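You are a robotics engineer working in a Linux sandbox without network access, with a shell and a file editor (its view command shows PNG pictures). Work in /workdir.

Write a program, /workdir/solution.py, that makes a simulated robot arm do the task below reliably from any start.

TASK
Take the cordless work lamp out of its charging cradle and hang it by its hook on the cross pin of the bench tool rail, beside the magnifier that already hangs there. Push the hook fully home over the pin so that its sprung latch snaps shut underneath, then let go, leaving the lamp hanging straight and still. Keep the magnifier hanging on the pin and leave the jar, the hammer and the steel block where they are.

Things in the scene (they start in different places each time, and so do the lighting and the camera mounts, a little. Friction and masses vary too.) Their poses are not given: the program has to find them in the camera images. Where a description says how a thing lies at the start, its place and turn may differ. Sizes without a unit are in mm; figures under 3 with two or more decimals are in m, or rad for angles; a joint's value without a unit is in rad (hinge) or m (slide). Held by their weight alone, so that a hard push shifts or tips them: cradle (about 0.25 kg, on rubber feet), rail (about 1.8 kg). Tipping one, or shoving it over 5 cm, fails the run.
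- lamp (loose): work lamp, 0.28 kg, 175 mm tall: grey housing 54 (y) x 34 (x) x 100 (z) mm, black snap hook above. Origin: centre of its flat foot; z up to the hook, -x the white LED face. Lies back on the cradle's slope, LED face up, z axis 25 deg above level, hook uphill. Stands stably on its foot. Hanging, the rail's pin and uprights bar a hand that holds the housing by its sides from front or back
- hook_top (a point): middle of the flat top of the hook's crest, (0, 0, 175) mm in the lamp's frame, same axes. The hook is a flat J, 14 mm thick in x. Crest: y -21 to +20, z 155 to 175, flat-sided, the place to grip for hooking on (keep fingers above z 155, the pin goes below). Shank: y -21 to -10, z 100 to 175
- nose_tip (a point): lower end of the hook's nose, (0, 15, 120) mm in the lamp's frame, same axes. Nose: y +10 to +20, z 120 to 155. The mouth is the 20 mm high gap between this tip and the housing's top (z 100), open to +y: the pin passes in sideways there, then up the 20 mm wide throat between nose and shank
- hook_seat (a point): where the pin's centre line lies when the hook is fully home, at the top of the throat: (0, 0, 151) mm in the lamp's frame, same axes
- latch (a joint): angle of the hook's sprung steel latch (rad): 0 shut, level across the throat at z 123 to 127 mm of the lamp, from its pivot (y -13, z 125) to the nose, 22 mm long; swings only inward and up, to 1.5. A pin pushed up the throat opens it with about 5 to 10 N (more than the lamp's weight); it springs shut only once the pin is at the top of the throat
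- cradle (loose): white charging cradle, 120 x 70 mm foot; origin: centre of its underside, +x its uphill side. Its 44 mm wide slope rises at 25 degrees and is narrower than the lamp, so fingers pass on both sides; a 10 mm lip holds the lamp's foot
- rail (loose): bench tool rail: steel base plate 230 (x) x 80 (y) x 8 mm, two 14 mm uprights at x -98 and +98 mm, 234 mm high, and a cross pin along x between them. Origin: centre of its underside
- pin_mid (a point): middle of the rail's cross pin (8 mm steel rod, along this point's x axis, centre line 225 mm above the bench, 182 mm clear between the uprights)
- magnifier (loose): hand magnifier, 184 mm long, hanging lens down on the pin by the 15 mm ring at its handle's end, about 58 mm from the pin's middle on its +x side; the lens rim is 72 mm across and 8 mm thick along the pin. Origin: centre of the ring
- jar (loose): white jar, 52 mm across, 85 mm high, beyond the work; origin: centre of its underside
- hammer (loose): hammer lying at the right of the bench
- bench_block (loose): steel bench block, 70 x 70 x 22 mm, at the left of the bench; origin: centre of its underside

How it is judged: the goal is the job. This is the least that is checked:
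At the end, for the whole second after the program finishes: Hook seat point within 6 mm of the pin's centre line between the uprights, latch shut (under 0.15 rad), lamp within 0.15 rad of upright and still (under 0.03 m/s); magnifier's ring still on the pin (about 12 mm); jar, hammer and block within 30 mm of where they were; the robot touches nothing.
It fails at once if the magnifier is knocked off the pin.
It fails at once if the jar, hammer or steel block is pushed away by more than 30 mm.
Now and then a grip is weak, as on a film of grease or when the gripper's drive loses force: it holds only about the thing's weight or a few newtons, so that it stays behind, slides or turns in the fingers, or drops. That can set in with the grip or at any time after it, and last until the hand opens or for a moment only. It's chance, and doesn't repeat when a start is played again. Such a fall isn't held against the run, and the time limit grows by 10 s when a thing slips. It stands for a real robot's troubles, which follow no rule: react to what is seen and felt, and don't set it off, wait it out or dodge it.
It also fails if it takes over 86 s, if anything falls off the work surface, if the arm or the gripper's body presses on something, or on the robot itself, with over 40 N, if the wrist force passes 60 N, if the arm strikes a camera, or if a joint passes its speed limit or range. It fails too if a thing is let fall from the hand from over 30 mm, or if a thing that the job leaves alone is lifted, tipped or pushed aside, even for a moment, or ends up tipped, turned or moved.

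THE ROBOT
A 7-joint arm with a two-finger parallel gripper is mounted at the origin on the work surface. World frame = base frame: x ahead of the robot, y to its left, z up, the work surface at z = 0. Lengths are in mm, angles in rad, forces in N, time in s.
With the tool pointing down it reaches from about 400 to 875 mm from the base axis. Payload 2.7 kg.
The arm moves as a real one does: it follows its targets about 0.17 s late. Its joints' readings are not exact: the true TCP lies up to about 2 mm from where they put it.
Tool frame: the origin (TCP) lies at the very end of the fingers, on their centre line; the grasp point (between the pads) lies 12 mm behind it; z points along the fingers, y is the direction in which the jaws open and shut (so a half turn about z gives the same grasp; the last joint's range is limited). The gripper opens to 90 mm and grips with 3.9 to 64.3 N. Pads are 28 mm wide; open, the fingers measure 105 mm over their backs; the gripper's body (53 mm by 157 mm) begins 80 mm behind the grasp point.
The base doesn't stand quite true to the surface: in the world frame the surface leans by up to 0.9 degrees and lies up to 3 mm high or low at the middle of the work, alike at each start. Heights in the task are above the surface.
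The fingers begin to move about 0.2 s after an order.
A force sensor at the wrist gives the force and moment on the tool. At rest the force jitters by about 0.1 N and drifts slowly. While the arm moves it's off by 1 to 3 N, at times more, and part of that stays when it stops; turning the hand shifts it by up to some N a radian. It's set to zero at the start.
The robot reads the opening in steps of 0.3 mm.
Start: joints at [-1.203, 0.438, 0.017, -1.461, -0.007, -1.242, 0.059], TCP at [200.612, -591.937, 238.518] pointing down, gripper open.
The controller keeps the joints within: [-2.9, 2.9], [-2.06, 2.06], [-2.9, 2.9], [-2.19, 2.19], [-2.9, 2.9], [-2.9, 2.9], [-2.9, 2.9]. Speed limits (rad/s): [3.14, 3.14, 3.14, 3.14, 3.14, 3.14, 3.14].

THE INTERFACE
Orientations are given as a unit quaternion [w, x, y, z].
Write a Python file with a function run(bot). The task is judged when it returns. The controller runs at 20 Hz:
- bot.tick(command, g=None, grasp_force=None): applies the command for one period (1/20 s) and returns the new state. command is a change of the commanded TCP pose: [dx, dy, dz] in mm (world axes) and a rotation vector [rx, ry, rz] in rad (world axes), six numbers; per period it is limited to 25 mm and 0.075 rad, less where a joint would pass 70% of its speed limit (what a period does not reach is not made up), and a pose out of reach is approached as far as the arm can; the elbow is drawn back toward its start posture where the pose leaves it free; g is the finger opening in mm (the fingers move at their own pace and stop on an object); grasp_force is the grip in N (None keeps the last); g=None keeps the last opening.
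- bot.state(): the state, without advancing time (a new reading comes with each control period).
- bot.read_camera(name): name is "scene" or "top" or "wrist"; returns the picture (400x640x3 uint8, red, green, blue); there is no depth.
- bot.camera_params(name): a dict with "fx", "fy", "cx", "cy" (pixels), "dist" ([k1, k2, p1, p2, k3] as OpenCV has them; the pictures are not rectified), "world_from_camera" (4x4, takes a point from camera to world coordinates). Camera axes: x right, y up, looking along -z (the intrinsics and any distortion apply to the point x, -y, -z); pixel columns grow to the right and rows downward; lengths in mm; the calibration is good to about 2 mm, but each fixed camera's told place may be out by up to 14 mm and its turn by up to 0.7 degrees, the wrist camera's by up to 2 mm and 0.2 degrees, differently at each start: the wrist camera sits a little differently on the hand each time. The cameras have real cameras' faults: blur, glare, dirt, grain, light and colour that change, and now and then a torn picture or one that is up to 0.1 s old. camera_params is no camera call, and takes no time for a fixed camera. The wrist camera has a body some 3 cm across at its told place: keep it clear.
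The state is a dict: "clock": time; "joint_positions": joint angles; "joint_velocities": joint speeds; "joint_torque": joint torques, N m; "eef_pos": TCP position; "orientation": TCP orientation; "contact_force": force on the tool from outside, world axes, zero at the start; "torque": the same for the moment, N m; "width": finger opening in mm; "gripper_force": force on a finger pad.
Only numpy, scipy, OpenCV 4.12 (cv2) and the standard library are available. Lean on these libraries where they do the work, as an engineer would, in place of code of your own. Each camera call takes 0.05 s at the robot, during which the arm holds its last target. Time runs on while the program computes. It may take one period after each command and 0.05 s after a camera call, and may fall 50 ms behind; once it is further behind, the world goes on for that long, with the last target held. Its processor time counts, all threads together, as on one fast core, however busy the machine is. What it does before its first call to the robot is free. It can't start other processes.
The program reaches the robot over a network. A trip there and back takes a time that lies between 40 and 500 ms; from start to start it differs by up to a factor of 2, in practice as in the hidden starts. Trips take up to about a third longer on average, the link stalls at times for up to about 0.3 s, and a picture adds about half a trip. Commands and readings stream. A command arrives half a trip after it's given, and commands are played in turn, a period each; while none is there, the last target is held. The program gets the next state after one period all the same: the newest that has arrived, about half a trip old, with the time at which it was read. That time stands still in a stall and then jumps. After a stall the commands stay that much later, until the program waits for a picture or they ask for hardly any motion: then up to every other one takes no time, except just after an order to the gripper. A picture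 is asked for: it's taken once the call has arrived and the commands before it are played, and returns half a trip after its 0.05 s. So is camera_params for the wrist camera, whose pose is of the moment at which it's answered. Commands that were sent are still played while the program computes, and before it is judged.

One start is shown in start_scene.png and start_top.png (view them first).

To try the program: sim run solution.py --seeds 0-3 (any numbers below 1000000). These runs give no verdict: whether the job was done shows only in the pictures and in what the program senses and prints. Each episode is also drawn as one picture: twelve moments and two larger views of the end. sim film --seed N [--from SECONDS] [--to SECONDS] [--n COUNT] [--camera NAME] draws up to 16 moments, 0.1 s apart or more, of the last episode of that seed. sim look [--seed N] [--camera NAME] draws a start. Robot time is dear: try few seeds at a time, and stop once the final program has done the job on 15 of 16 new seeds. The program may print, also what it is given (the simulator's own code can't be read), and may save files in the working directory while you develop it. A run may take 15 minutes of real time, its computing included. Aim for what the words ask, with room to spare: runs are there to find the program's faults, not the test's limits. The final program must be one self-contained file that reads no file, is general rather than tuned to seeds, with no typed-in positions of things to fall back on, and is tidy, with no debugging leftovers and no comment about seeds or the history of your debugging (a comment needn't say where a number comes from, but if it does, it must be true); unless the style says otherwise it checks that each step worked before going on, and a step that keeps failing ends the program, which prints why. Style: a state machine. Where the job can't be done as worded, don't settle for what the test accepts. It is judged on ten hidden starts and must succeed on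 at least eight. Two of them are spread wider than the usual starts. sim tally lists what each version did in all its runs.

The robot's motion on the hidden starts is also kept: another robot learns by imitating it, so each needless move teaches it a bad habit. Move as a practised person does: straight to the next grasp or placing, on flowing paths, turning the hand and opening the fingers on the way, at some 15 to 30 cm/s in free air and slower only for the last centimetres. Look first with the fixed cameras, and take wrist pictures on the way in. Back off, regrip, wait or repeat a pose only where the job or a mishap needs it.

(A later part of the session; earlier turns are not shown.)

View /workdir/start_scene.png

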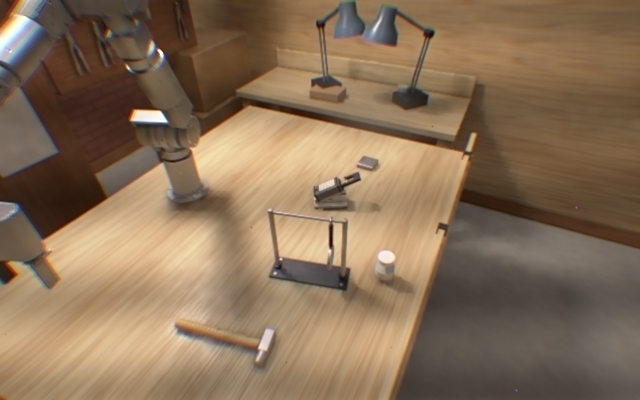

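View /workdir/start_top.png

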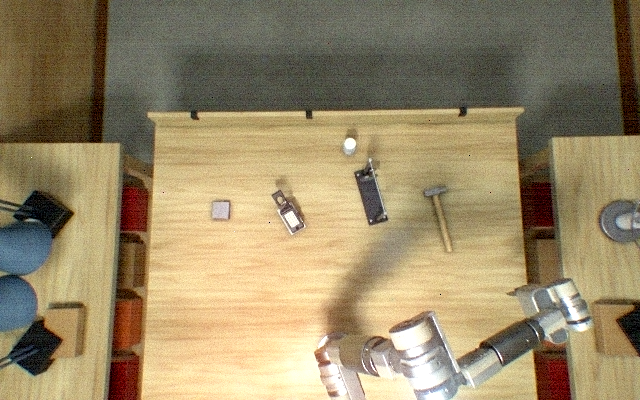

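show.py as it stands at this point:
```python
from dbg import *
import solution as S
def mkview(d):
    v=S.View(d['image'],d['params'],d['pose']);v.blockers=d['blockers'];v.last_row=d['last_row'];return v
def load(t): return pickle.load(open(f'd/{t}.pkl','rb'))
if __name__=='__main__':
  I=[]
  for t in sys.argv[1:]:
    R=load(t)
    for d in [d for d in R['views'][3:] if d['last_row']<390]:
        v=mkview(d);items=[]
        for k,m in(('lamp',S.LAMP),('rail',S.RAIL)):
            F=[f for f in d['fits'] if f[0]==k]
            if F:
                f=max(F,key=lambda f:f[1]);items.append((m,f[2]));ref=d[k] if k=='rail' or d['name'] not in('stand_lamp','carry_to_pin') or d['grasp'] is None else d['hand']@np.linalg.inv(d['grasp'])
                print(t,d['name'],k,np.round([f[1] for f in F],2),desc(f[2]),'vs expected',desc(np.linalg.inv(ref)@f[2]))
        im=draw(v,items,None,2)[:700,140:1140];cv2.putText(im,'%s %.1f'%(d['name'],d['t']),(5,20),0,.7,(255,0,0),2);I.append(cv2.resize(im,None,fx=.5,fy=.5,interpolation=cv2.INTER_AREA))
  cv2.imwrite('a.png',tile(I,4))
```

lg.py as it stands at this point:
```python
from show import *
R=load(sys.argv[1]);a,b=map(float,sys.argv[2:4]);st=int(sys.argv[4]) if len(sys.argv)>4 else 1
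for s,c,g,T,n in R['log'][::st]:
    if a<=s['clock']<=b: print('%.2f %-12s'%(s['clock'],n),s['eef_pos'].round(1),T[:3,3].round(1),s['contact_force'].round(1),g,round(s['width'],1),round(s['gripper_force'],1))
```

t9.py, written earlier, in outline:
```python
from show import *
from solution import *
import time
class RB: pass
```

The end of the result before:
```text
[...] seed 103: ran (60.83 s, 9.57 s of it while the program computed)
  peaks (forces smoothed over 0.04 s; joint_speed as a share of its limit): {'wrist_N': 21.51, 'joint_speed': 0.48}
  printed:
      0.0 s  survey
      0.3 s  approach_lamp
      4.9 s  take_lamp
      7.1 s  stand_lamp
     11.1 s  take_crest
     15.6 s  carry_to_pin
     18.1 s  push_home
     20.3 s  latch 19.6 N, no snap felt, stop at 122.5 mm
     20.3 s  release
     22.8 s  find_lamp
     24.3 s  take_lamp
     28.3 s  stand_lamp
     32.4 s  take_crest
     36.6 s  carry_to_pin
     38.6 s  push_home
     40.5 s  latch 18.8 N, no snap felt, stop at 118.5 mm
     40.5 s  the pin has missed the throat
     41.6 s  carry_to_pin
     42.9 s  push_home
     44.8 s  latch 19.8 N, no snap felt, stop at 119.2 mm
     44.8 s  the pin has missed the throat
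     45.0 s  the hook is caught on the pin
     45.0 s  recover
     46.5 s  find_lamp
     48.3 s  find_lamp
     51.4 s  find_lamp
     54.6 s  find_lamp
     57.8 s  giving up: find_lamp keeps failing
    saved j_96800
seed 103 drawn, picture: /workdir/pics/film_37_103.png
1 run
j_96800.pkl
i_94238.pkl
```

```bash
cd /workdir && python3 show.py j_96800 2>/dev/null; python3 lg.py j_96800 17.5 21.5; python3 lg.py j_96800 39.5 41
```

View /workdir/a.png

```text
j_96800 take_crest lamp [0.54 0.54 0.54] [541.5 -59.   -1.6 -80.1   0.5  -0.1] vs expected [  0.7 -13.7  -0.   -0.1   0.5  -0.1]
j_96800 carry_to_pin lamp [0.58 0.55 0.57 0.6 ] [ 531.2 -212.9  102.1 -170.    -0.3   -0.8] vs expected [  0.8   0.2 -12.    0.1  -0.2  -0.8]
j_96800 carry_to_pin rail [0.77 0.77 0.77] [ 545.8 -303.8   -3.6    6.7   -0.1    0.5] vs expected [ -1.9 -22.8  -3.6  -3.3  -0.1   0.5]
j_96800 release lamp [0.21 0.21 0.25 0.24] [ 550.8 -299.5   82.4 -173.3   -0.    -0.5] vs expected [-2.1 -3.5 -9.6 -0.1 -0.4 -0.3]
j_96800 release lamp [0.25 0.25 0.23 0.23] [ 550.8 -300.7   86.3 -173.3   -0.1   -0.6] vs expected [-2.  -2.2 -5.7 -0.2 -0.5 -0.3]
j_96800 find_lamp lamp [0.19 0.12 0.2  0.2  0.63 0.63 0.63 0.75 0.63 0.63 0.63 0.75 0.63 0.63 0.63 0.75 0.63 0.63 0.63 0.75 0.63 0.63 0.63 0.75] [ 532.5 -266.6   20.5  -71.2   84.4  177.8] vs expected [ 12.6 -38.  -71.6  97.7  84.2 173.6]
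j_96800 find_lamp rail [0.78 0.78 0.78] [ 545.5 -303.3   -2.5    6.7   -0.2    0.6] vs expected [-0.3  0.5  1.1  0.1 -0.1  0.1]
j_96800 take_crest lamp [0.53 0.52 0.52] [ 393.6 -155.7   -2.  -172.9    0.6   -0. ] vs expected [  3.2 -14.4   0.    0.4   0.6  -0. ]
j_96800 carry_to_pin lamp [0.56 0.5  0.47 0.5 ] [ 537.5 -239.2  113.4 -173.3    0.     1.9] vs expected [ 0.2  4.1  0.2 -0.  -0.1  2.4]
j_96800 carry_to_pin rail [0.79 0.79 0.79] [ 545.8 -304.3   -3.5    6.7   -0.     0.5] vs expected [ 0.2 -1.  -1.  -0.   0.1 -0.1]
j_96800 carry_to_pin lamp [0.65 0.63 0.58 0.56] [ 539.3 -246.5  112.9 -173.3   -0.1    1.8] vs expected [ 0.2 11.   0.1 -0.1 -0.1  2.2]
j_96800 carry_to_pin rail [0.79 0.79 0.78] [ 545.8 -303.6   -3.7    6.7   -0.     0.5] vs expected [ 0.1  0.6 -0.2  0.  -0.   0. ]
j_96800 find_lamp lamp [0.45 0.43 0.49 0.46 0.11 0.1  0.18 0.19 0.18 0.19 0.17 0.18 0.14 0.15 0.15 0.11 0.16 0.13 0.13 0.26 0.19 0.19 0.21 0.2 ] [ 551.9 -302.5   78.8 -175.6    1.    -0.1] vs expected [ -4.4   1.6 -28.9  -2.3   0.9   0.5]
j_96800 find_lamp rail [0.75 0.75 0.75] [ 550.1 -300.7   -2.9    4.6   -0.2    0.5] vs expected [ 4.6  2.4  0.8 -2.1 -0.2  0. ]
j_96800 find_lamp lamp [0.3  0.24 0.24 0.25 0.09 0.08 0.09 0.1  0.13 0.09 0.13 0.2  0.19 0.2  0.19 0.19 0.21 0.21 0.2  0.3  0.15 0.15 0.17 0.19] [ 550.4 -301.4   95.3 -175.3   -1.    -0.3] vs expected [ -3.2   0.1 -12.4  -2.   -1.2   0.3]
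j_96800 find_lamp rail [0.75 0.76 0.75] [ 550.8 -299.7   -2.5    4.7   -0.1    0.6] vs expected [0.8 0.9 0.4 0.1 0.1 0.1]
j_96800 find_lamp lamp [0.29 0.21 0.3  0.28 0.16 0.16 0.17 0.21 0.15 0.17 0.16 0.2  0.34 0.23 0.28 0.38 0.15 0.17 0.17 0.21 0.17 0.17 0.13 0.16] [ 573.6 -332.7    0.2  -85.2   -1.6    2.7] vs expected [ -22.3   34.9 -107.2   88.1   -2.2    2.6]
j_96800 find_lamp rail [0.53 0.52 0.52] [ 550.6 -300.2   -2.2    4.7    0.1    0.1] vs expected [-0.3 -0.5  0.3  0.   0.2 -0.5]
j_96800 find_lamp lamp [0.34 0.35 0.35 0.35 0.11 0.1  0.12 0.1  0.19 0.18 0.17 0.19 0.1  0.11 0.13 0.19 0.16 0.16 0.15 0.19 0.19 0.18 0.13 0.19] [ 551.4 -301.9   79.1 -175.4   -0.    -0.4] vs expected [ -4.1   1.  -28.5  -2.1  -0.2   0.2]
j_96800 find_lamp rail [0.74 0.74 0.74] [ 551.  -299.7   -2.9    4.7   -0.     0.6] vs expected [ 0.2  0.  -0.4  0.   0.1 -0. ]
17.51 carry_to_pin [ 533.3 -193.9  266.7] [ 531.6 -210.7  274.4] [ 0.6  0.  -2. ] 0.0 13.9 39.9
17.56 carry_to_pin [ 533.1 -197.9  269.3] [ 531.5 -211.3  274.8] [-0.5  0.  -2.3] 0.0 13.9 39.9
17.61 carry_to_pin [ 532.9 -201.1  271.5] [ 531.5 -211.5  274.9] [ 0.4 -1.1 -2.2] 0.0 13.9 39.9
17.65 carry_to_pin [ 532.8 -203.2  272.9] [ 531.5 -211.6  275. ] [ 0.  -0.4 -2.6] 0.0 13.9 39.9
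17.71 carry_to_pin [ 532.5 -205.5  274.3] [ 531.5 -211.6  275. ] [ 0.6 -0.1 -3.2] 0.0 13.9 39.9
17.76 carry_to_pin [ 531.9 -207.6  275.2] [ 531.5 -211.6  275. ] [ 0.7 -0.8 -2.4] 0.0 13.9 39.9
17.81 carry_to_pin [ 531.1 -209.8  275.6] [ 531.5 -211.6  275. ] [-0.2 -0.9 -2.1] 0.0 13.9 39.9
17.86 carry_to_pin [ 530.5 -211.3  275.7] [ 531.5 -211.6  275. ] [-1.3 -0.6 -2.8] 0.0 13.9 39.9
17.91 carry_to_pin [ 530.6 -211.6  275.5] [ 531.5 -211.6  275. ] [-0.7  0.4 -3. ] 0.0 13.9 39.9
17.95 carry_to_pin [ 530.8 -211.8  275.2] [ 531.5 -211.6  275. ] [ 0.1  0.2 -2.5] 0.0 13.9 39.9
18.15 push_home    [ 532.2 -212.   274.1] [ 531.5 -211.6  275. ] [-0.2 -0.4 -2.7] 0.0 13.9 39.9
18.15 push_home    [ 532.2 -212.   274.1] [ 531.6 -212.   274.9] [-0.2 -0.4 -2.7] 0.0 13.9 39.9
18.43 push_home    [ 532.7 -212.4  275.3] [ 531.9 -213.8  274.8] [-0.2 -0.2 -2.6] 0.0 13.9 39.9
18.48 push_home    [ 532.6 -212.4  275.8] [ 532.5 -217.4  274.6] [-0.1 -0.3 -2.6] 0.0 13.9 39.9
18.52 push_home    [ 532.7 -212.5  276.1] [ 533.3 -222.4  274.3] [ 0.2 -0.7 -2. ] 0.0 13.9 39.9
18.57 push_home    [ 532.7 -212.6  276.3] [ 534.2 -227.8  274. ] [ 0.  -0.7 -2. ] 0.0 13.9 39.9
18.62 push_home    [ 532.6 -213.2  276.2] [ 535.1 -233.2  273.7] [ 0.1 -0.1 -2.2] 0.0 13.9 39.9
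18.68 push_home    [ 531.9 -214.8  276. ] [ 536.  -238.7  273.4] [-0.1  0.2 -2.4] 0.0 13.9 39.9
18.73 push_home    [ 530.9 -217.4  276.2] [ 537.  -244.1  273.1] [-1.3  1.1 -1.9] 0.0 13.9 39.9
18.77 push_home    [ 531.  -220.8  276.9] [ 537.9 -249.5  272.7] [-0.6  0.5 -2.3] 0.0 13.9 39.9
18.82 push_home    [ 532.3 -227.   277.6] [ 538.8 -254.9  272.4] [-0.8 -0.3 -1.6] 0.0 13.9 39.9
18.88 push_home    [ 533.6 -232.7  277.5] [ 539.6 -260.2  272.1] [-1.5 -0.8 -2.3] 0.0 13.9 39.9
18.93 push_home    [ 534.8 -238.5  277. ] [ 540.4 -265.   271.9] [-1.2  0.2 -2.6] 0.0 13.9 39.9
18.98 push_home    [ 535.9 -244.1  276.1] [ 541.  -269.1  271.7] [ 0.1  0.4 -2.5] 0.0 13.9 39.9
19.02 push_home    [ 536.7 -248.8  275.4] [ 541.4 -272.5  271.6] [-1.1 -0.3 -3.2] 0.0 13.9 39.9
19.07 push_home    [ 537.8 -255.3  274.4] [ 541.8 -275.5  271.6] [-1.3 -0.5 -3.3] 0.0 13.9 39.9
19.12 push_home    [ 538.6 -259.6  273.9] [ 542.2 -278.5  271.6] [-0.2 -0.6 -3.5] 0.0 13.9 39.9
19.18 push_home    [ 539.5 -265.1  273.2] [ 542.5 -281.5  271.5] [ 1.  -0.2 -2.3] 0.0 13.9 39.9
19.23 push_home    [ 540.3 -269.2  272.8] [ 542.9 -284.5  271.5] [-0.9 -0.4 -2.5] 0.0 13.9 39.9
19.27 push_home    [ 540.8 -272.   272.6] [ 543.2 -287.4  271.5] [-0.3 -0.3 -2.6] 0.0 13.9 39.9
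19.32 push_home    [ 541.4 -275.   272.4] [ 543.6 -290.4  271.5] [-0.1  0.9 -2.3] 0.0 13.9 39.9
19.38 push_home    [ 542.1 -278.2  272.3] [ 543.9 -293.4  271.4] [ 0.3  0.2 -2.7] 0.0 13.9 39.9
19.43 push_home    [ 542.7 -280.8  272.3] [ 544.2 -296.3  271.3] [-1.  -0.5 -2.2] 0.0 13.9 39.9
19.48 push_home    [ 543.2 -283.4  272.3] [ 544.5 -298.8  271. ] [-1.2 -0.6 -1.6] 0.0 13.9 39.9
19.52 push_home    [ 543.6 -285.8  272.3] [ 544.7 -300.4  270. ] [-0.9 -0.5 -1.6] 0.0 13.9 39.9
19.57 push_home    [ 543.9 -289.   272.3] [ 544.8 -301.2  268.3] [-1.5 -0.8 -1.1] 0.0 13.9 39.9
19.62 push_home    [ 544.2 -292.6  272.3] [ 544.8 -301.3  266.1] [-0.7 -0.7 -2.3] 0.0 13.9 39.9
19.67 push_home    [ 544.5 -295.1  272.2] [ 544.8 -301.2  263.9] [-0.3 -0.  -2.2] 0.0 13.9 39.9
19.73 push_home    [ 544.7 -297.9  271.6] [ 544.8 -301.1  261.6] [ 0.2  1.  -1.6] 0.0 13.9 39.9
19.77 push_home    [ 544.7 -298.6  270.4] [ 544.8 -301.1  259.4] [-0.2  2.3 -2.7] 0.0 13.9 39.9
19.82 push_home    [ 544.9 -298.7  269.5] [ 544.8 -301.   257.1] [-0.5  3.2 -2.4] 0.0 13.9 39.9
19.88 push_home    [ 545.3 -299.1  268.6] [ 544.8 -301.   254.9] [-1.5  3.8 -1.5] 0.0 13.9 39.8
19.93 push_home    [ 546.4 -300.2  267.5] [ 544.8 -300.9  252.6] [ 0.3  2.1 -1. ] 0.0 13.9 39.9
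19.97 push_home    [ 546.9 -300.8  266. ] [ 544.8 -300.9  250.4] [ 0.6  2.2 -2. ] 0.0 13.9 39.9
20.02 push_home    [ 546.8 -301.   263.5] [ 544.8 -300.8  248.2] [-0.3  2.4 -1.9] 0.0 13.9 39.9
20.07 push_home    [ 546.6 -300.8  261.2] [ 544.8 -300.7  245.9] [-1.2  5.6 14. ] 0.0 13.9 39.9
20.12 push_home    [ 546.7 -301.   260.2] [ 544.8 -300.7  243.8] [-1.8  5.2 14.3] 0.0 13.9 39.8
20.18 push_home    [ 546.8 -301.5  258.8] [ 544.8 -300.8  241.9] [-1.6  5.7 16.9] 0.0 13.9 39.9
20.23 push_home    [ 547.4 -301.4  257.1] [ 544.8 -301.   240.3] [-1.3  4.5 12. ] 0.0 13.9 39.9
20.27 push_home    [ 547.6 -301.3  254.8] [ 545.5 -301.2  247. ] [-0.3  3.8  7.2] 0.0 13.9 39.9
20.32 push_home    [ 547.2 -301.1  251.9] [ 546.6 -301.4  256.2] [0.4 3.9 4.3] 0.0 13.9 39.9
20.37 release      [ 546.8 -301.   249.4] [ 546.8 -301.5  258.8] [0.3 3.5 2.8] 36.0 13.9 39.9
20.43 release      [ 546.2 -300.9  246.8] [ 546.8 -301.5  258.8] [0.3 2.9 1.2] 36.0 13.9 39.9
20.48 release      [ 546.1 -301.2  246.6] [ 546.8 -301.5  258.8] [-0.2  2.6  2.3] 36.0 13.9 39.9
20.52 release      [ 546.  -301.4  246.6] [ 546.8 -301.5  258.8] [ 1.2  1.8 -0.4] 36.0 13.9 39.9
20.57 release      [ 545.1 -300.9  248. ] [ 546.8 -301.5  258.8] [-0.2  2.5  0.2] 36.0 13.9 39.9
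20.62 release      [ 545.3 -300.9  249.9] [ 546.8 -301.5  258.8] [-0.5  3.3  1. ] 36.0 13.9 39.9
20.68 release      [ 545.8 -301.4  252. ] [ 546.8 -301.5  258.8] [-0.3  2.8  2.3] 36.0 13.9 39.9
20.72 release      [ 546.2 -302.4  253.7] [ 546.8 -301.5  258.8] [-0.3 -0.2 -0.2] 36.0 15.8 0.0
20.77 release      [ 546.4 -303.5  255.5] [ 546.8 -301.5  258.8] [ 0.2 -0.7 -0. ] 36.0 21.1 0.0
20.82 release      [ 546.2 -303.5  256.4] [ 546.8 -301.5  258.8] [-0.6 -0.3  0.4] 36.0 25.8 0.0
20.88 release      [ 546.2 -303.3  257.3] [ 546.8 -301.5  258.9] [-0.3 -0.7 -0.2] 36.0 32.1 0.0
20.93 release      [ 546.4 -303.1  258. ] [ 546.8 -301.5  259.3] [ 0.  -0.5 -0.3] 36.0 34.6 0.0
20.97 release      [ 546.6 -302.9  258.4] [ 546.8 -301.5  260.3] [ 0.1 -0.7 -0.8] 36.0 35.5 0.0
21.02 release      [ 546.8 -302.7  259. ] [ 546.8 -301.5  262.1] [-0.4 -0.6  0.2] 36.0 35.7 0.0
21.07 release      [ 546.9 -302.5  259.3] [ 546.8 -301.5  265.1] [-0.2 -0.3 -0.2] 36.0 36.0 0.0
21.12 release      [ 546.9 -302.4  259.7] [ 546.8 -301.5  269.4] [-0.3 -0.3  0.1] 36.0 36.0 0.0
21.17 release      [ 546.7 -302.2  260.1] [ 546.8 -301.5  275. ] [ 0.3 -0.2 -0.3] 36.0 36.0 0.0
21.23 release      [ 546.4 -301.9  261.2] [ 546.8 -301.5  281.9] [ 0.2 -0.4 -0.8] 36.0 36.0 0.0
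21.27 release      [ 546.3 -301.8  262.7] [ 546.8 -301.5  289.6] [-0.2  0.  -0.7] 36.0 36.0 0.0
21.32 release      [ 546.4 -301.7  266.1] [ 546.8 -301.5  298. ] [ 0.4 -1.  -1. ] 36.0 36.0 0.0
21.38 release      [ 546.4 -301.7  270.4] [ 546.8 -301.5  306.8] [ 0.6 -1.5 -0.5] 36.0 36.0 0.0
21.43 release      [ 546.5 -301.7  275.9] [ 546.8 -301.5  315.6] [ 0.4 -1.6 -0.1] 36.0 36.0 0.0
21.47 release      [ 546.6 -301.8  281.3] [ 546.8 -301.5  323.9] [-0.3 -1.9 -0.8] 36.0 36.0 0.0
39.51 push_home    [ 542.4 -280.6  272.4] [ 544.3 -291.6  271.5] [-0.5 -0.5 -2.7] 0.0 13.6 39.8
39.57 push_home    [ 542.8 -282.7  272.4] [ 544.6 -294.6  271.5] [-0.7 -0.5 -2.9] 0.0 13.6 39.8
39.62 push_home    [ 543.4 -284.8  272.5] [ 545.  -297.6  271.5] [-0.8 -0.4 -2.6] 0.0 13.6 39.8
39.67 push_home    [ 544.  -287.2  272.5] [ 545.3 -300.6  271.5] [ 0.1 -0.4 -3.4] 0.0 13.6 39.8
39.72 push_home    [ 544.6 -289.7  272.5] [ 545.6 -303.3  271.3] [ 0.2 -0.5 -3. ] 0.0 13.6 39.8
39.77 push_home    [ 545.1 -292.3  272.5] [ 545.9 -305.4  270.5] [-0.5 -0.6 -2.6] 0.0 13.6 39.8
39.82 push_home    [ 545.6 -295.   272.4] [ 546.  -306.4  269.1] [ 0.  -0.5 -1.9] 0.0 13.6 39.8
39.87 push_home    [ 546.1 -297.8  272.3] [ 546.  -306.7  267.1] [-0.2  0.  -2.8] 0.0 13.6 39.8
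39.91 push_home    [ 546.2 -299.9  272.1] [ 546.  -306.6  264.9] [-0.6  2.2 -0.9] 0.0 13.6 39.8
39.96 push_home    [ 546.4 -301.2  271.4] [ 546.  -306.6  262.6] [-0.7  3.3 -1.6] 0.0 13.6 39.9
40.01 push_home    [ 546.2 -302.5  270.3] [ 546.  -306.5  260.4] [-0.8  2.8 -1.8] 0.0 13.6 39.8
40.07 push_home    [ 545.8 -303.7  269.1] [ 546.  -306.4  258.1] [-1.   3.3 -1.7] 0.0 13.6 39.8
40.11 push_home    [ 546.4 -304.7  268.4] [ 546.  -306.4  255.9] [-1.2  3.6 -1.6] 0.0 13.6 39.9
40.16 push_home    [ 547.7 -306.1  267.5] [ 546.  -306.3  253.6] [-0.6  1.3 -0.3] 0.0 13.6 39.8
40.21 push_home    [ 548.3 -306.9  265.6] [ 546.  -306.3  251.4] [-0.3  2.1 -1. ] 0.0 13.6 39.8
40.27 push_home    [ 548.3 -306.8  264.1] [ 546.  -306.2  249.1] [-1.9  4.8 14.3] 0.0 13.6 39.9
40.32 push_home    [ 548.4 -307.   262.9] [ 546.  -306.2  246.9] [-2.7  4.8 15.9] 0.0 13.6 39.9
40.36 push_home    [ 548.5 -307.2  261.8] [ 546.  -306.1  244.7] [-2.5  4.9 17.6] 0.0 13.6 39.9
40.41 push_home    [ 549.  -307.1  260.1] [ 546.9 -306.4  251.4] [-1.2  4.4 12.3] 0.0 13.6 39.9
40.46 push_home    [ 549.2 -307.   257.8] [ 548.1 -306.9  260.5] [0.3 3.2 8. ] 0.0 13.6 39.8
40.52 push_home    [ 548.8 -306.8  254.4] [ 548.4 -307.   262.9] [0.  3.9 3.8] 0.0 13.6 39.8
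40.57 push_home    [ 548.3 -306.6  253.1] [ 548.4 -307.   263. ] [-0.9  3.1  1.3] 0.0 13.6 39.9
40.61 push_home    [ 548.4 -306.9  253.3] [ 548.3 -307.   263.4] [0.7 1.8 2.8] 0.0 13.6 39.8
40.66 push_home    [ 547.8 -306.7  254. ] [ 548.1 -307.   264.3] [-0.   2.5  2.7] 0.0 13.6 39.8
40.72 push_home    [ 547.7 -306.4  255.6] [ 547.7 -306.9  265.4] [-0.9  3.3  2.7] 0.0 13.6 39.8
40.77 push_home    [ 547.8 -306.8  256.9] [ 547.4 -306.9  266.6] [-0.7  2.4  1.9] 0.0 13.6 39.8
40.82 push_home    [ 547.9 -307.1  258.3] [ 547.1 -306.9  267.8] [0.5 2.5 1.9] 0.0 13.6 39.8
40.87 push_home    [ 547.8 -307.2  260. ] [ 546.7 -306.8  269. ] [-0.3  3.1  2.7] 0.0 13.6 39.8
40.92 push_home    [ 547.7 -307.4  262. ] [ 546.4 -306.6  270.1] [-1.   3.3  2.8] 0.0 13.6 39.8
40.97 push_home    [ 547.5 -307.4  264.2] [ 546.1 -305.6  270.9] [-0.4  2.5  5. ] 0.0 13.6 39.8
```

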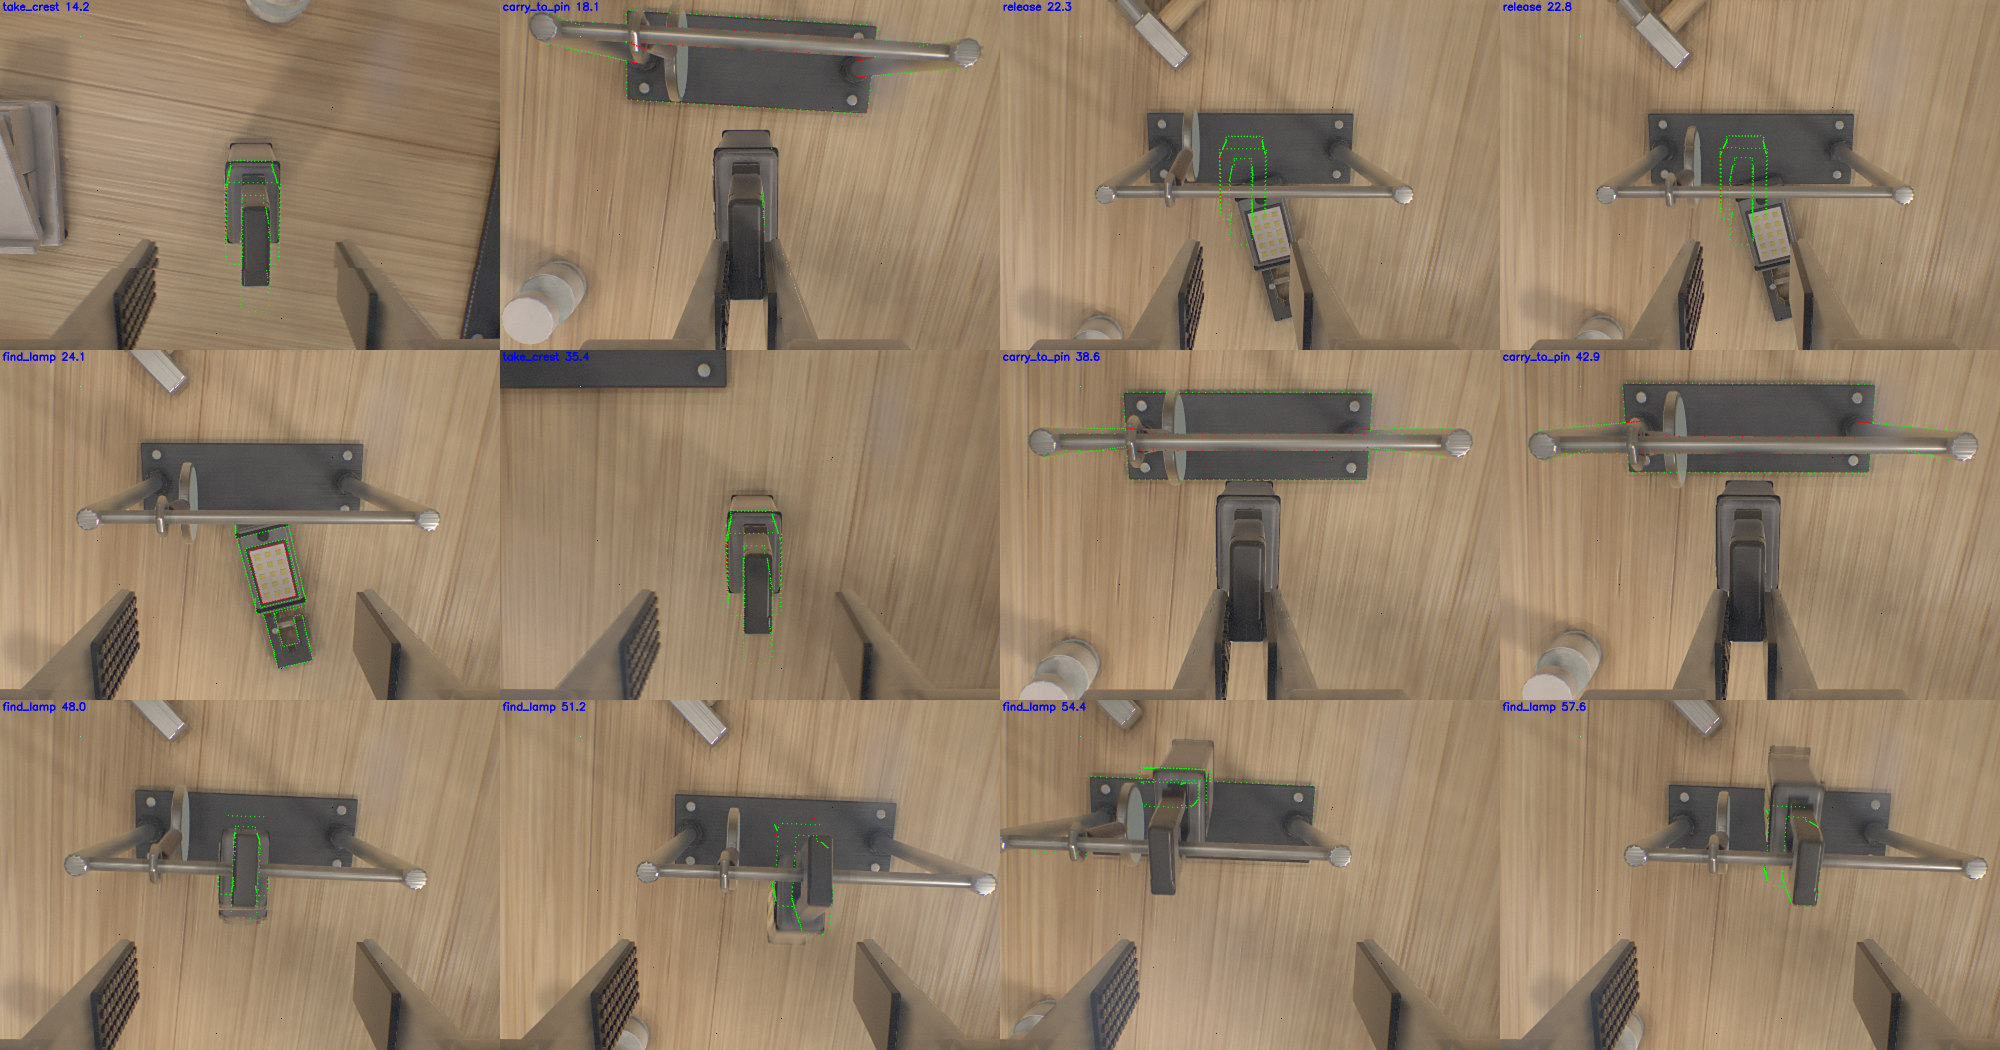

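```bash
cd /workdir && ls d; cat > t13.py <<'E'
from t9 import *
import glob
ys=np.arange(-20,21,4)
for f in sorted(glob.glob('d/[a-z]_*.pkl')):
    t=f[2:-4];R=load(t)
    for d in R['views']:
        if d['name']!='take_crest': continue
        v=mkview(d);v.blockers=v.blockers[:1];g=d['lamp'];t0=time.process_time()
        s,T=locate(v,ROUGH_LAMP,LAMP,g,20,rad([-8,-4,0,4,8]),[5,5,1,.012,.012,.1])
        t1=time.process_time()-t0
        F=[fit_pose(v,LAMP,g@shift(y=y),[5,5,1,.012,.012,.1]) for y in ys]
        print(t,'loc %.2f'%s,(inverse(g)@T)[:2,3].round(1),'%.2f|'%t1,' '.join('%.2f@%+.0f'%(a,(inverse(g)@b)[1,3]) for a,b in F))
        for m in (ROUGH_LAMP,LAMP):
            print('      ',' '.join('%.2f'%a for a,b in slide_match(v,m,[g@shift(y=y) for y in ys],2.5,3)))
E
python3 t13.py 2>/dev/null
```

```text
a_96697.pkl
b_93636.pkl
c_96717.pkl
cap_0.pkl
cap_1.pkl
cap_10.pkl
cap_11.pkl
cap_2.pkl
cap_3.pkl
cap_4.pkl
cap_5.pkl
cap_6.pkl
cap_7.pkl
cap_8.pkl
cap_9.pkl
d_92939.pkl
e_97397.pkl
ex1.pkl
f_94348.pkl
f_97412.pkl
g_93195.pkl
h_93505.pkl
i_94238.pkl
j_96800.pkl
r1_95074.pkl
r1_96306.pkl
r2_93314.pkl
r2_95274.pkl
r2_97538.pkl
r2_97911.pkl
a_96697 loc 0.59 [-2.6 -7.3] 0.07| 0.50@-19 0.55@-14 0.55@-14 0.58@-7 0.63@+1 0.64@+1 0.64@+1 0.58@+6 0.53@+13 0.50@+15 0.44@+22
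       0.37 0.44 0.50 0.49 0.49 0.45 0.43 0.43 0.36 0.34 0.28
       0.37 0.41 0.45 0.46 0.45 0.50 0.45 0.45 0.37 0.37 0.31
b_93636 loc 0.13 [ -0.6 -19.3] 0.07| 0.11@-19 0.11@-17 0.09@-13 0.09@-7 0.09@-4 0.07@+0 0.08@+4 0.06@+8 0.04@+12 0.05@+16 0.05@+21
       0.13 0.12 0.11 0.09 0.07 0.07 0.06 0.03 0.02 0.01 0.02
       0.08 0.08 0.07 0.06 0.06 0.05 0.04 0.03 0.02 0.02 0.02
b_93636 loc 0.12 [ -0.9 -22.6] 0.07| 0.12@-18 0.11@-17 0.09@-11 0.10@-7 0.09@-4 0.08@-0 0.09@+4 0.07@+8 0.05@+11 0.05@+16 0.05@+22
       0.13 0.13 0.11 0.09 0.08 0.07 0.06 0.03 0.02 0.02 0.02
       0.08 0.08 0.07 0.07 0.06 0.05 0.04 0.03 0.02 0.02 0.02
b_93636 loc 0.72 [-1.1 -0.8] 0.07| 0.51@-17 0.52@-16 0.53@-16 0.56@-10 0.71@-1 0.71@-1 0.71@-1 0.58@+4 0.49@+11 0.45@+18 0.44@+18
       0.33 0.43 0.42 0.44 0.44 0.45 0.39 0.35 0.35 0.28 0.23
       0.31 0.38 0.38 0.41 0.49 0.52 0.43 0.39 0.37 0.31 0.29
c_96717 loc 0.71 [-1.5 -0.3] 0.07| 0.51@-16 0.52@-16 0.53@-16 0.61@-5 0.71@-0 0.71@-0 0.61@+4 0.58@+4 0.50@+11 0.48@+14 0.43@+19
       0.40 0.50 0.50 0.53 0.53 0.54 0.53 0.49 0.42 0.39 0.36
       0.36 0.46 0.46 0.49 0.57 0.60 0.53 0.50 0.42 0.42 0.36
c_96717 loc 0.74 [-2.   1.3] 0.07| 0.43@-21 0.53@-13 0.54@-13 0.55@-13 0.74@+1 0.74@+1 0.74@+1 0.64@+5 0.51@+12 0.50@+15 0.44@+20
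       0.38 0.47 0.53 0.51 0.54 0.54 0.54 0.52 0.43 0.43 0.37
       0.37 0.44 0.49 0.50 0.54 0.65 0.63 0.53 0.44 0.43 0.36
d_92939 loc 0.72 [-1.9  2.3] 0.08| 0.42@-23 0.55@-13 0.56@-13 0.56@-13 0.61@-2 0.72@+2 0.72@+2 0.59@+6 0.51@+13 0.49@+16 0.44@+21
       0.37 0.47 0.50 0.49 0.49 0.49 0.46 0.47 0.40 0.40 0.34
       0.36 0.42 0.45 0.46 0.47 0.54 0.55 0.50 0.42 0.41 0.36
e_97397 loc 0.72 [-5.3 -0.8] 0.08| 0.42@-23 0.35@-15 0.35@-15 0.31@-7 0.39@-1 0.39@-1 0.32@+3 0.27@+7 0.31@+10 0.29@+18 0.27@+21
       0.25 0.25 0.25 0.21 0.21 0.25 0.25 0.24 0.25 0.26 0.26
       0.28 0.27 0.26 0.21 0.21 0.26 0.20 0.19 0.21 0.20 0.20
e_97397 loc 0.75 [ 1.7 -0.8] 0.07| 0.43@-22 0.51@-14 0.51@-14 0.57@-7 0.75@-1 0.75@-1 0.75@-1 0.60@+4 0.51@+10 0.46@+17 0.46@+17
       0.40 0.49 0.51 0.53 0.54 0.56 0.52 0.48 0.43 0.40 0.33
       0.36 0.45 0.47 0.50 0.54 0.62 0.51 0.45 0.45 0.41 0.35
e_97397 loc 0.74 [0.  1.2] 0.08| 0.43@-24 0.52@-14 0.53@-14 0.59@-8 0.74@+1 0.74@+1 0.74@+1 0.61@+6 0.53@+12 0.53@+12 0.45@+20
       0.39 0.51 0.54 0.56 0.57 0.56 0.57 0.54 0.46 0.42 0.38
       0.38 0.46 0.49 0.52 0.54 0.63 0.59 0.53 0.46 0.43 0.37
f_94348 loc 0.68 [-1.7  2.9] 0.07| 0.42@-19 0.43@-17 0.49@-12 0.49@-10 0.51@-5 0.68@+3 0.68@+3 0.68@+3 0.55@+10 0.48@+18 0.48@+18
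       0.26 0.28 0.34 0.36 0.43 0.47 0.49 0.48 0.43 0.44 0.37
       0.31 0.31 0.37 0.38 0.43 0.49 0.54 0.46 0.43 0.42 0.38
f_97412 loc 0.71 [0.2 0.9] 0.07| 0.46@-18 0.46@-18 0.50@-11 0.51@-6 0.51@-6 0.72@+1 0.71@+1 0.59@+9 0.53@+16 0.53@+16 0.53@+16
       0.33 0.38 0.39 0.45 0.52 0.54 0.53 0.53 0.51 0.51 0.43
       0.36 0.40 0.42 0.47 0.52 0.63 0.62 0.51 0.51 0.48 0.43
g_93195 loc 0.75 [2.6 2.7] 0.08| 0.16@-22 0.21@-12 0.52@-12 0.56@-11 0.60@-6 0.75@+3 0.75@+3 0.43@+9 0.42@+9 0.39@+16 0.38@+16
       0.15 0.16 0.22 0.17 0.19 0.21 0.25 0.29 0.23 0.25 0.21
       0.21 0.22 0.29 0.26 0.26 0.31 0.34 0.34 0.30 0.31 0.25
g_93195 loc 0.63 [-16.5  -2.7] 0.07| 0.17@-19 0.24@-18 0.23@-11 0.24@-2 0.25@-2 0.24@-2 0.23@+4 0.24@+9 0.24@+10 0.20@+17 0.19@+20
       0.13 0.13 0.14 0.14 0.17 0.17 0.19 0.17 0.15 0.17 0.20
       0.15 0.15 0.15 0.14 0.19 0.18 0.15 0.14 0.14 0.14 0.15
h_93505 loc 0.69 [0.9 2.1] 0.07| 0.45@-21 0.54@-13 0.53@-12 0.53@-12 0.57@-2 0.69@+2 0.69@+2 0.66@+2 0.51@+13 0.51@+13 0.43@+20
       0.31 0.35 0.43 0.41 0.45 0.40 0.40 0.36 0.33 0.29 0.26
       0.32 0.32 0.38 0.39 0.40 0.48 0.47 0.38 0.35 0.30 0.28
h_93505 loc 0.67 [0.6 1.2] 0.07| 0.44@-22 0.50@-14 0.50@-14 0.51@-6 0.67@+1 0.67@+1 0.67@+1 0.53@+5 0.46@+12 0.46@+12 0.37@+20
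       0.30 0.33 0.37 0.35 0.39 0.39 0.38 0.34 0.29 0.26 0.20
       0.26 0.29 0.31 0.32 0.33 0.46 0.44 0.36 0.33 0.30 0.27
i_94238 loc 0.72 [-2.6 -1.5] 0.08| 0.53@-17 0.53@-17 0.54@-17 0.58@-10 0.72@-2 0.72@-1 0.72@-1 0.51@+10 0.51@+10 0.44@+17 0.44@+17
       0.43 0.48 0.47 0.51 0.49 0.49 0.44 0.37 0.35 0.32 0.25
       0.36 0.44 0.45 0.48 0.58 0.60 0.47 0.41 0.39 0.34 0.31
j_96800 loc 0.54 [  0.7 -13.7] 0.08| 0.48@-19 0.54@-14 0.54@-14 0.57@-8 0.69@+1 0.70@+1 0.70@+1 0.56@+5 0.50@+12 0.51@+15 0.43@+22
       0.34 0.42 0.48 0.44 0.46 0.44 0.40 0.37 0.34 0.31 0.26
       0.35 0.40 0.42 0.42 0.43 0.51 0.48 0.42 0.36 0.34 0.27
j_96800 loc 0.53 [  3.2 -14.4] 0.08| 0.37@-15 0.36@-14 0.36@-14 0.44@-8 0.60@-0 0.61@-0 0.60@-0 0.49@+8 0.50@+11 0.46@+14 0.42@+21
       0.22 0.22 0.29 0.26 0.28 0.34 0.33 0.30 0.32 0.24 0.22
       0.25 0.28 0.30 0.30 0.32 0.40 0.34 0.30 0.30 0.25 0.24
```

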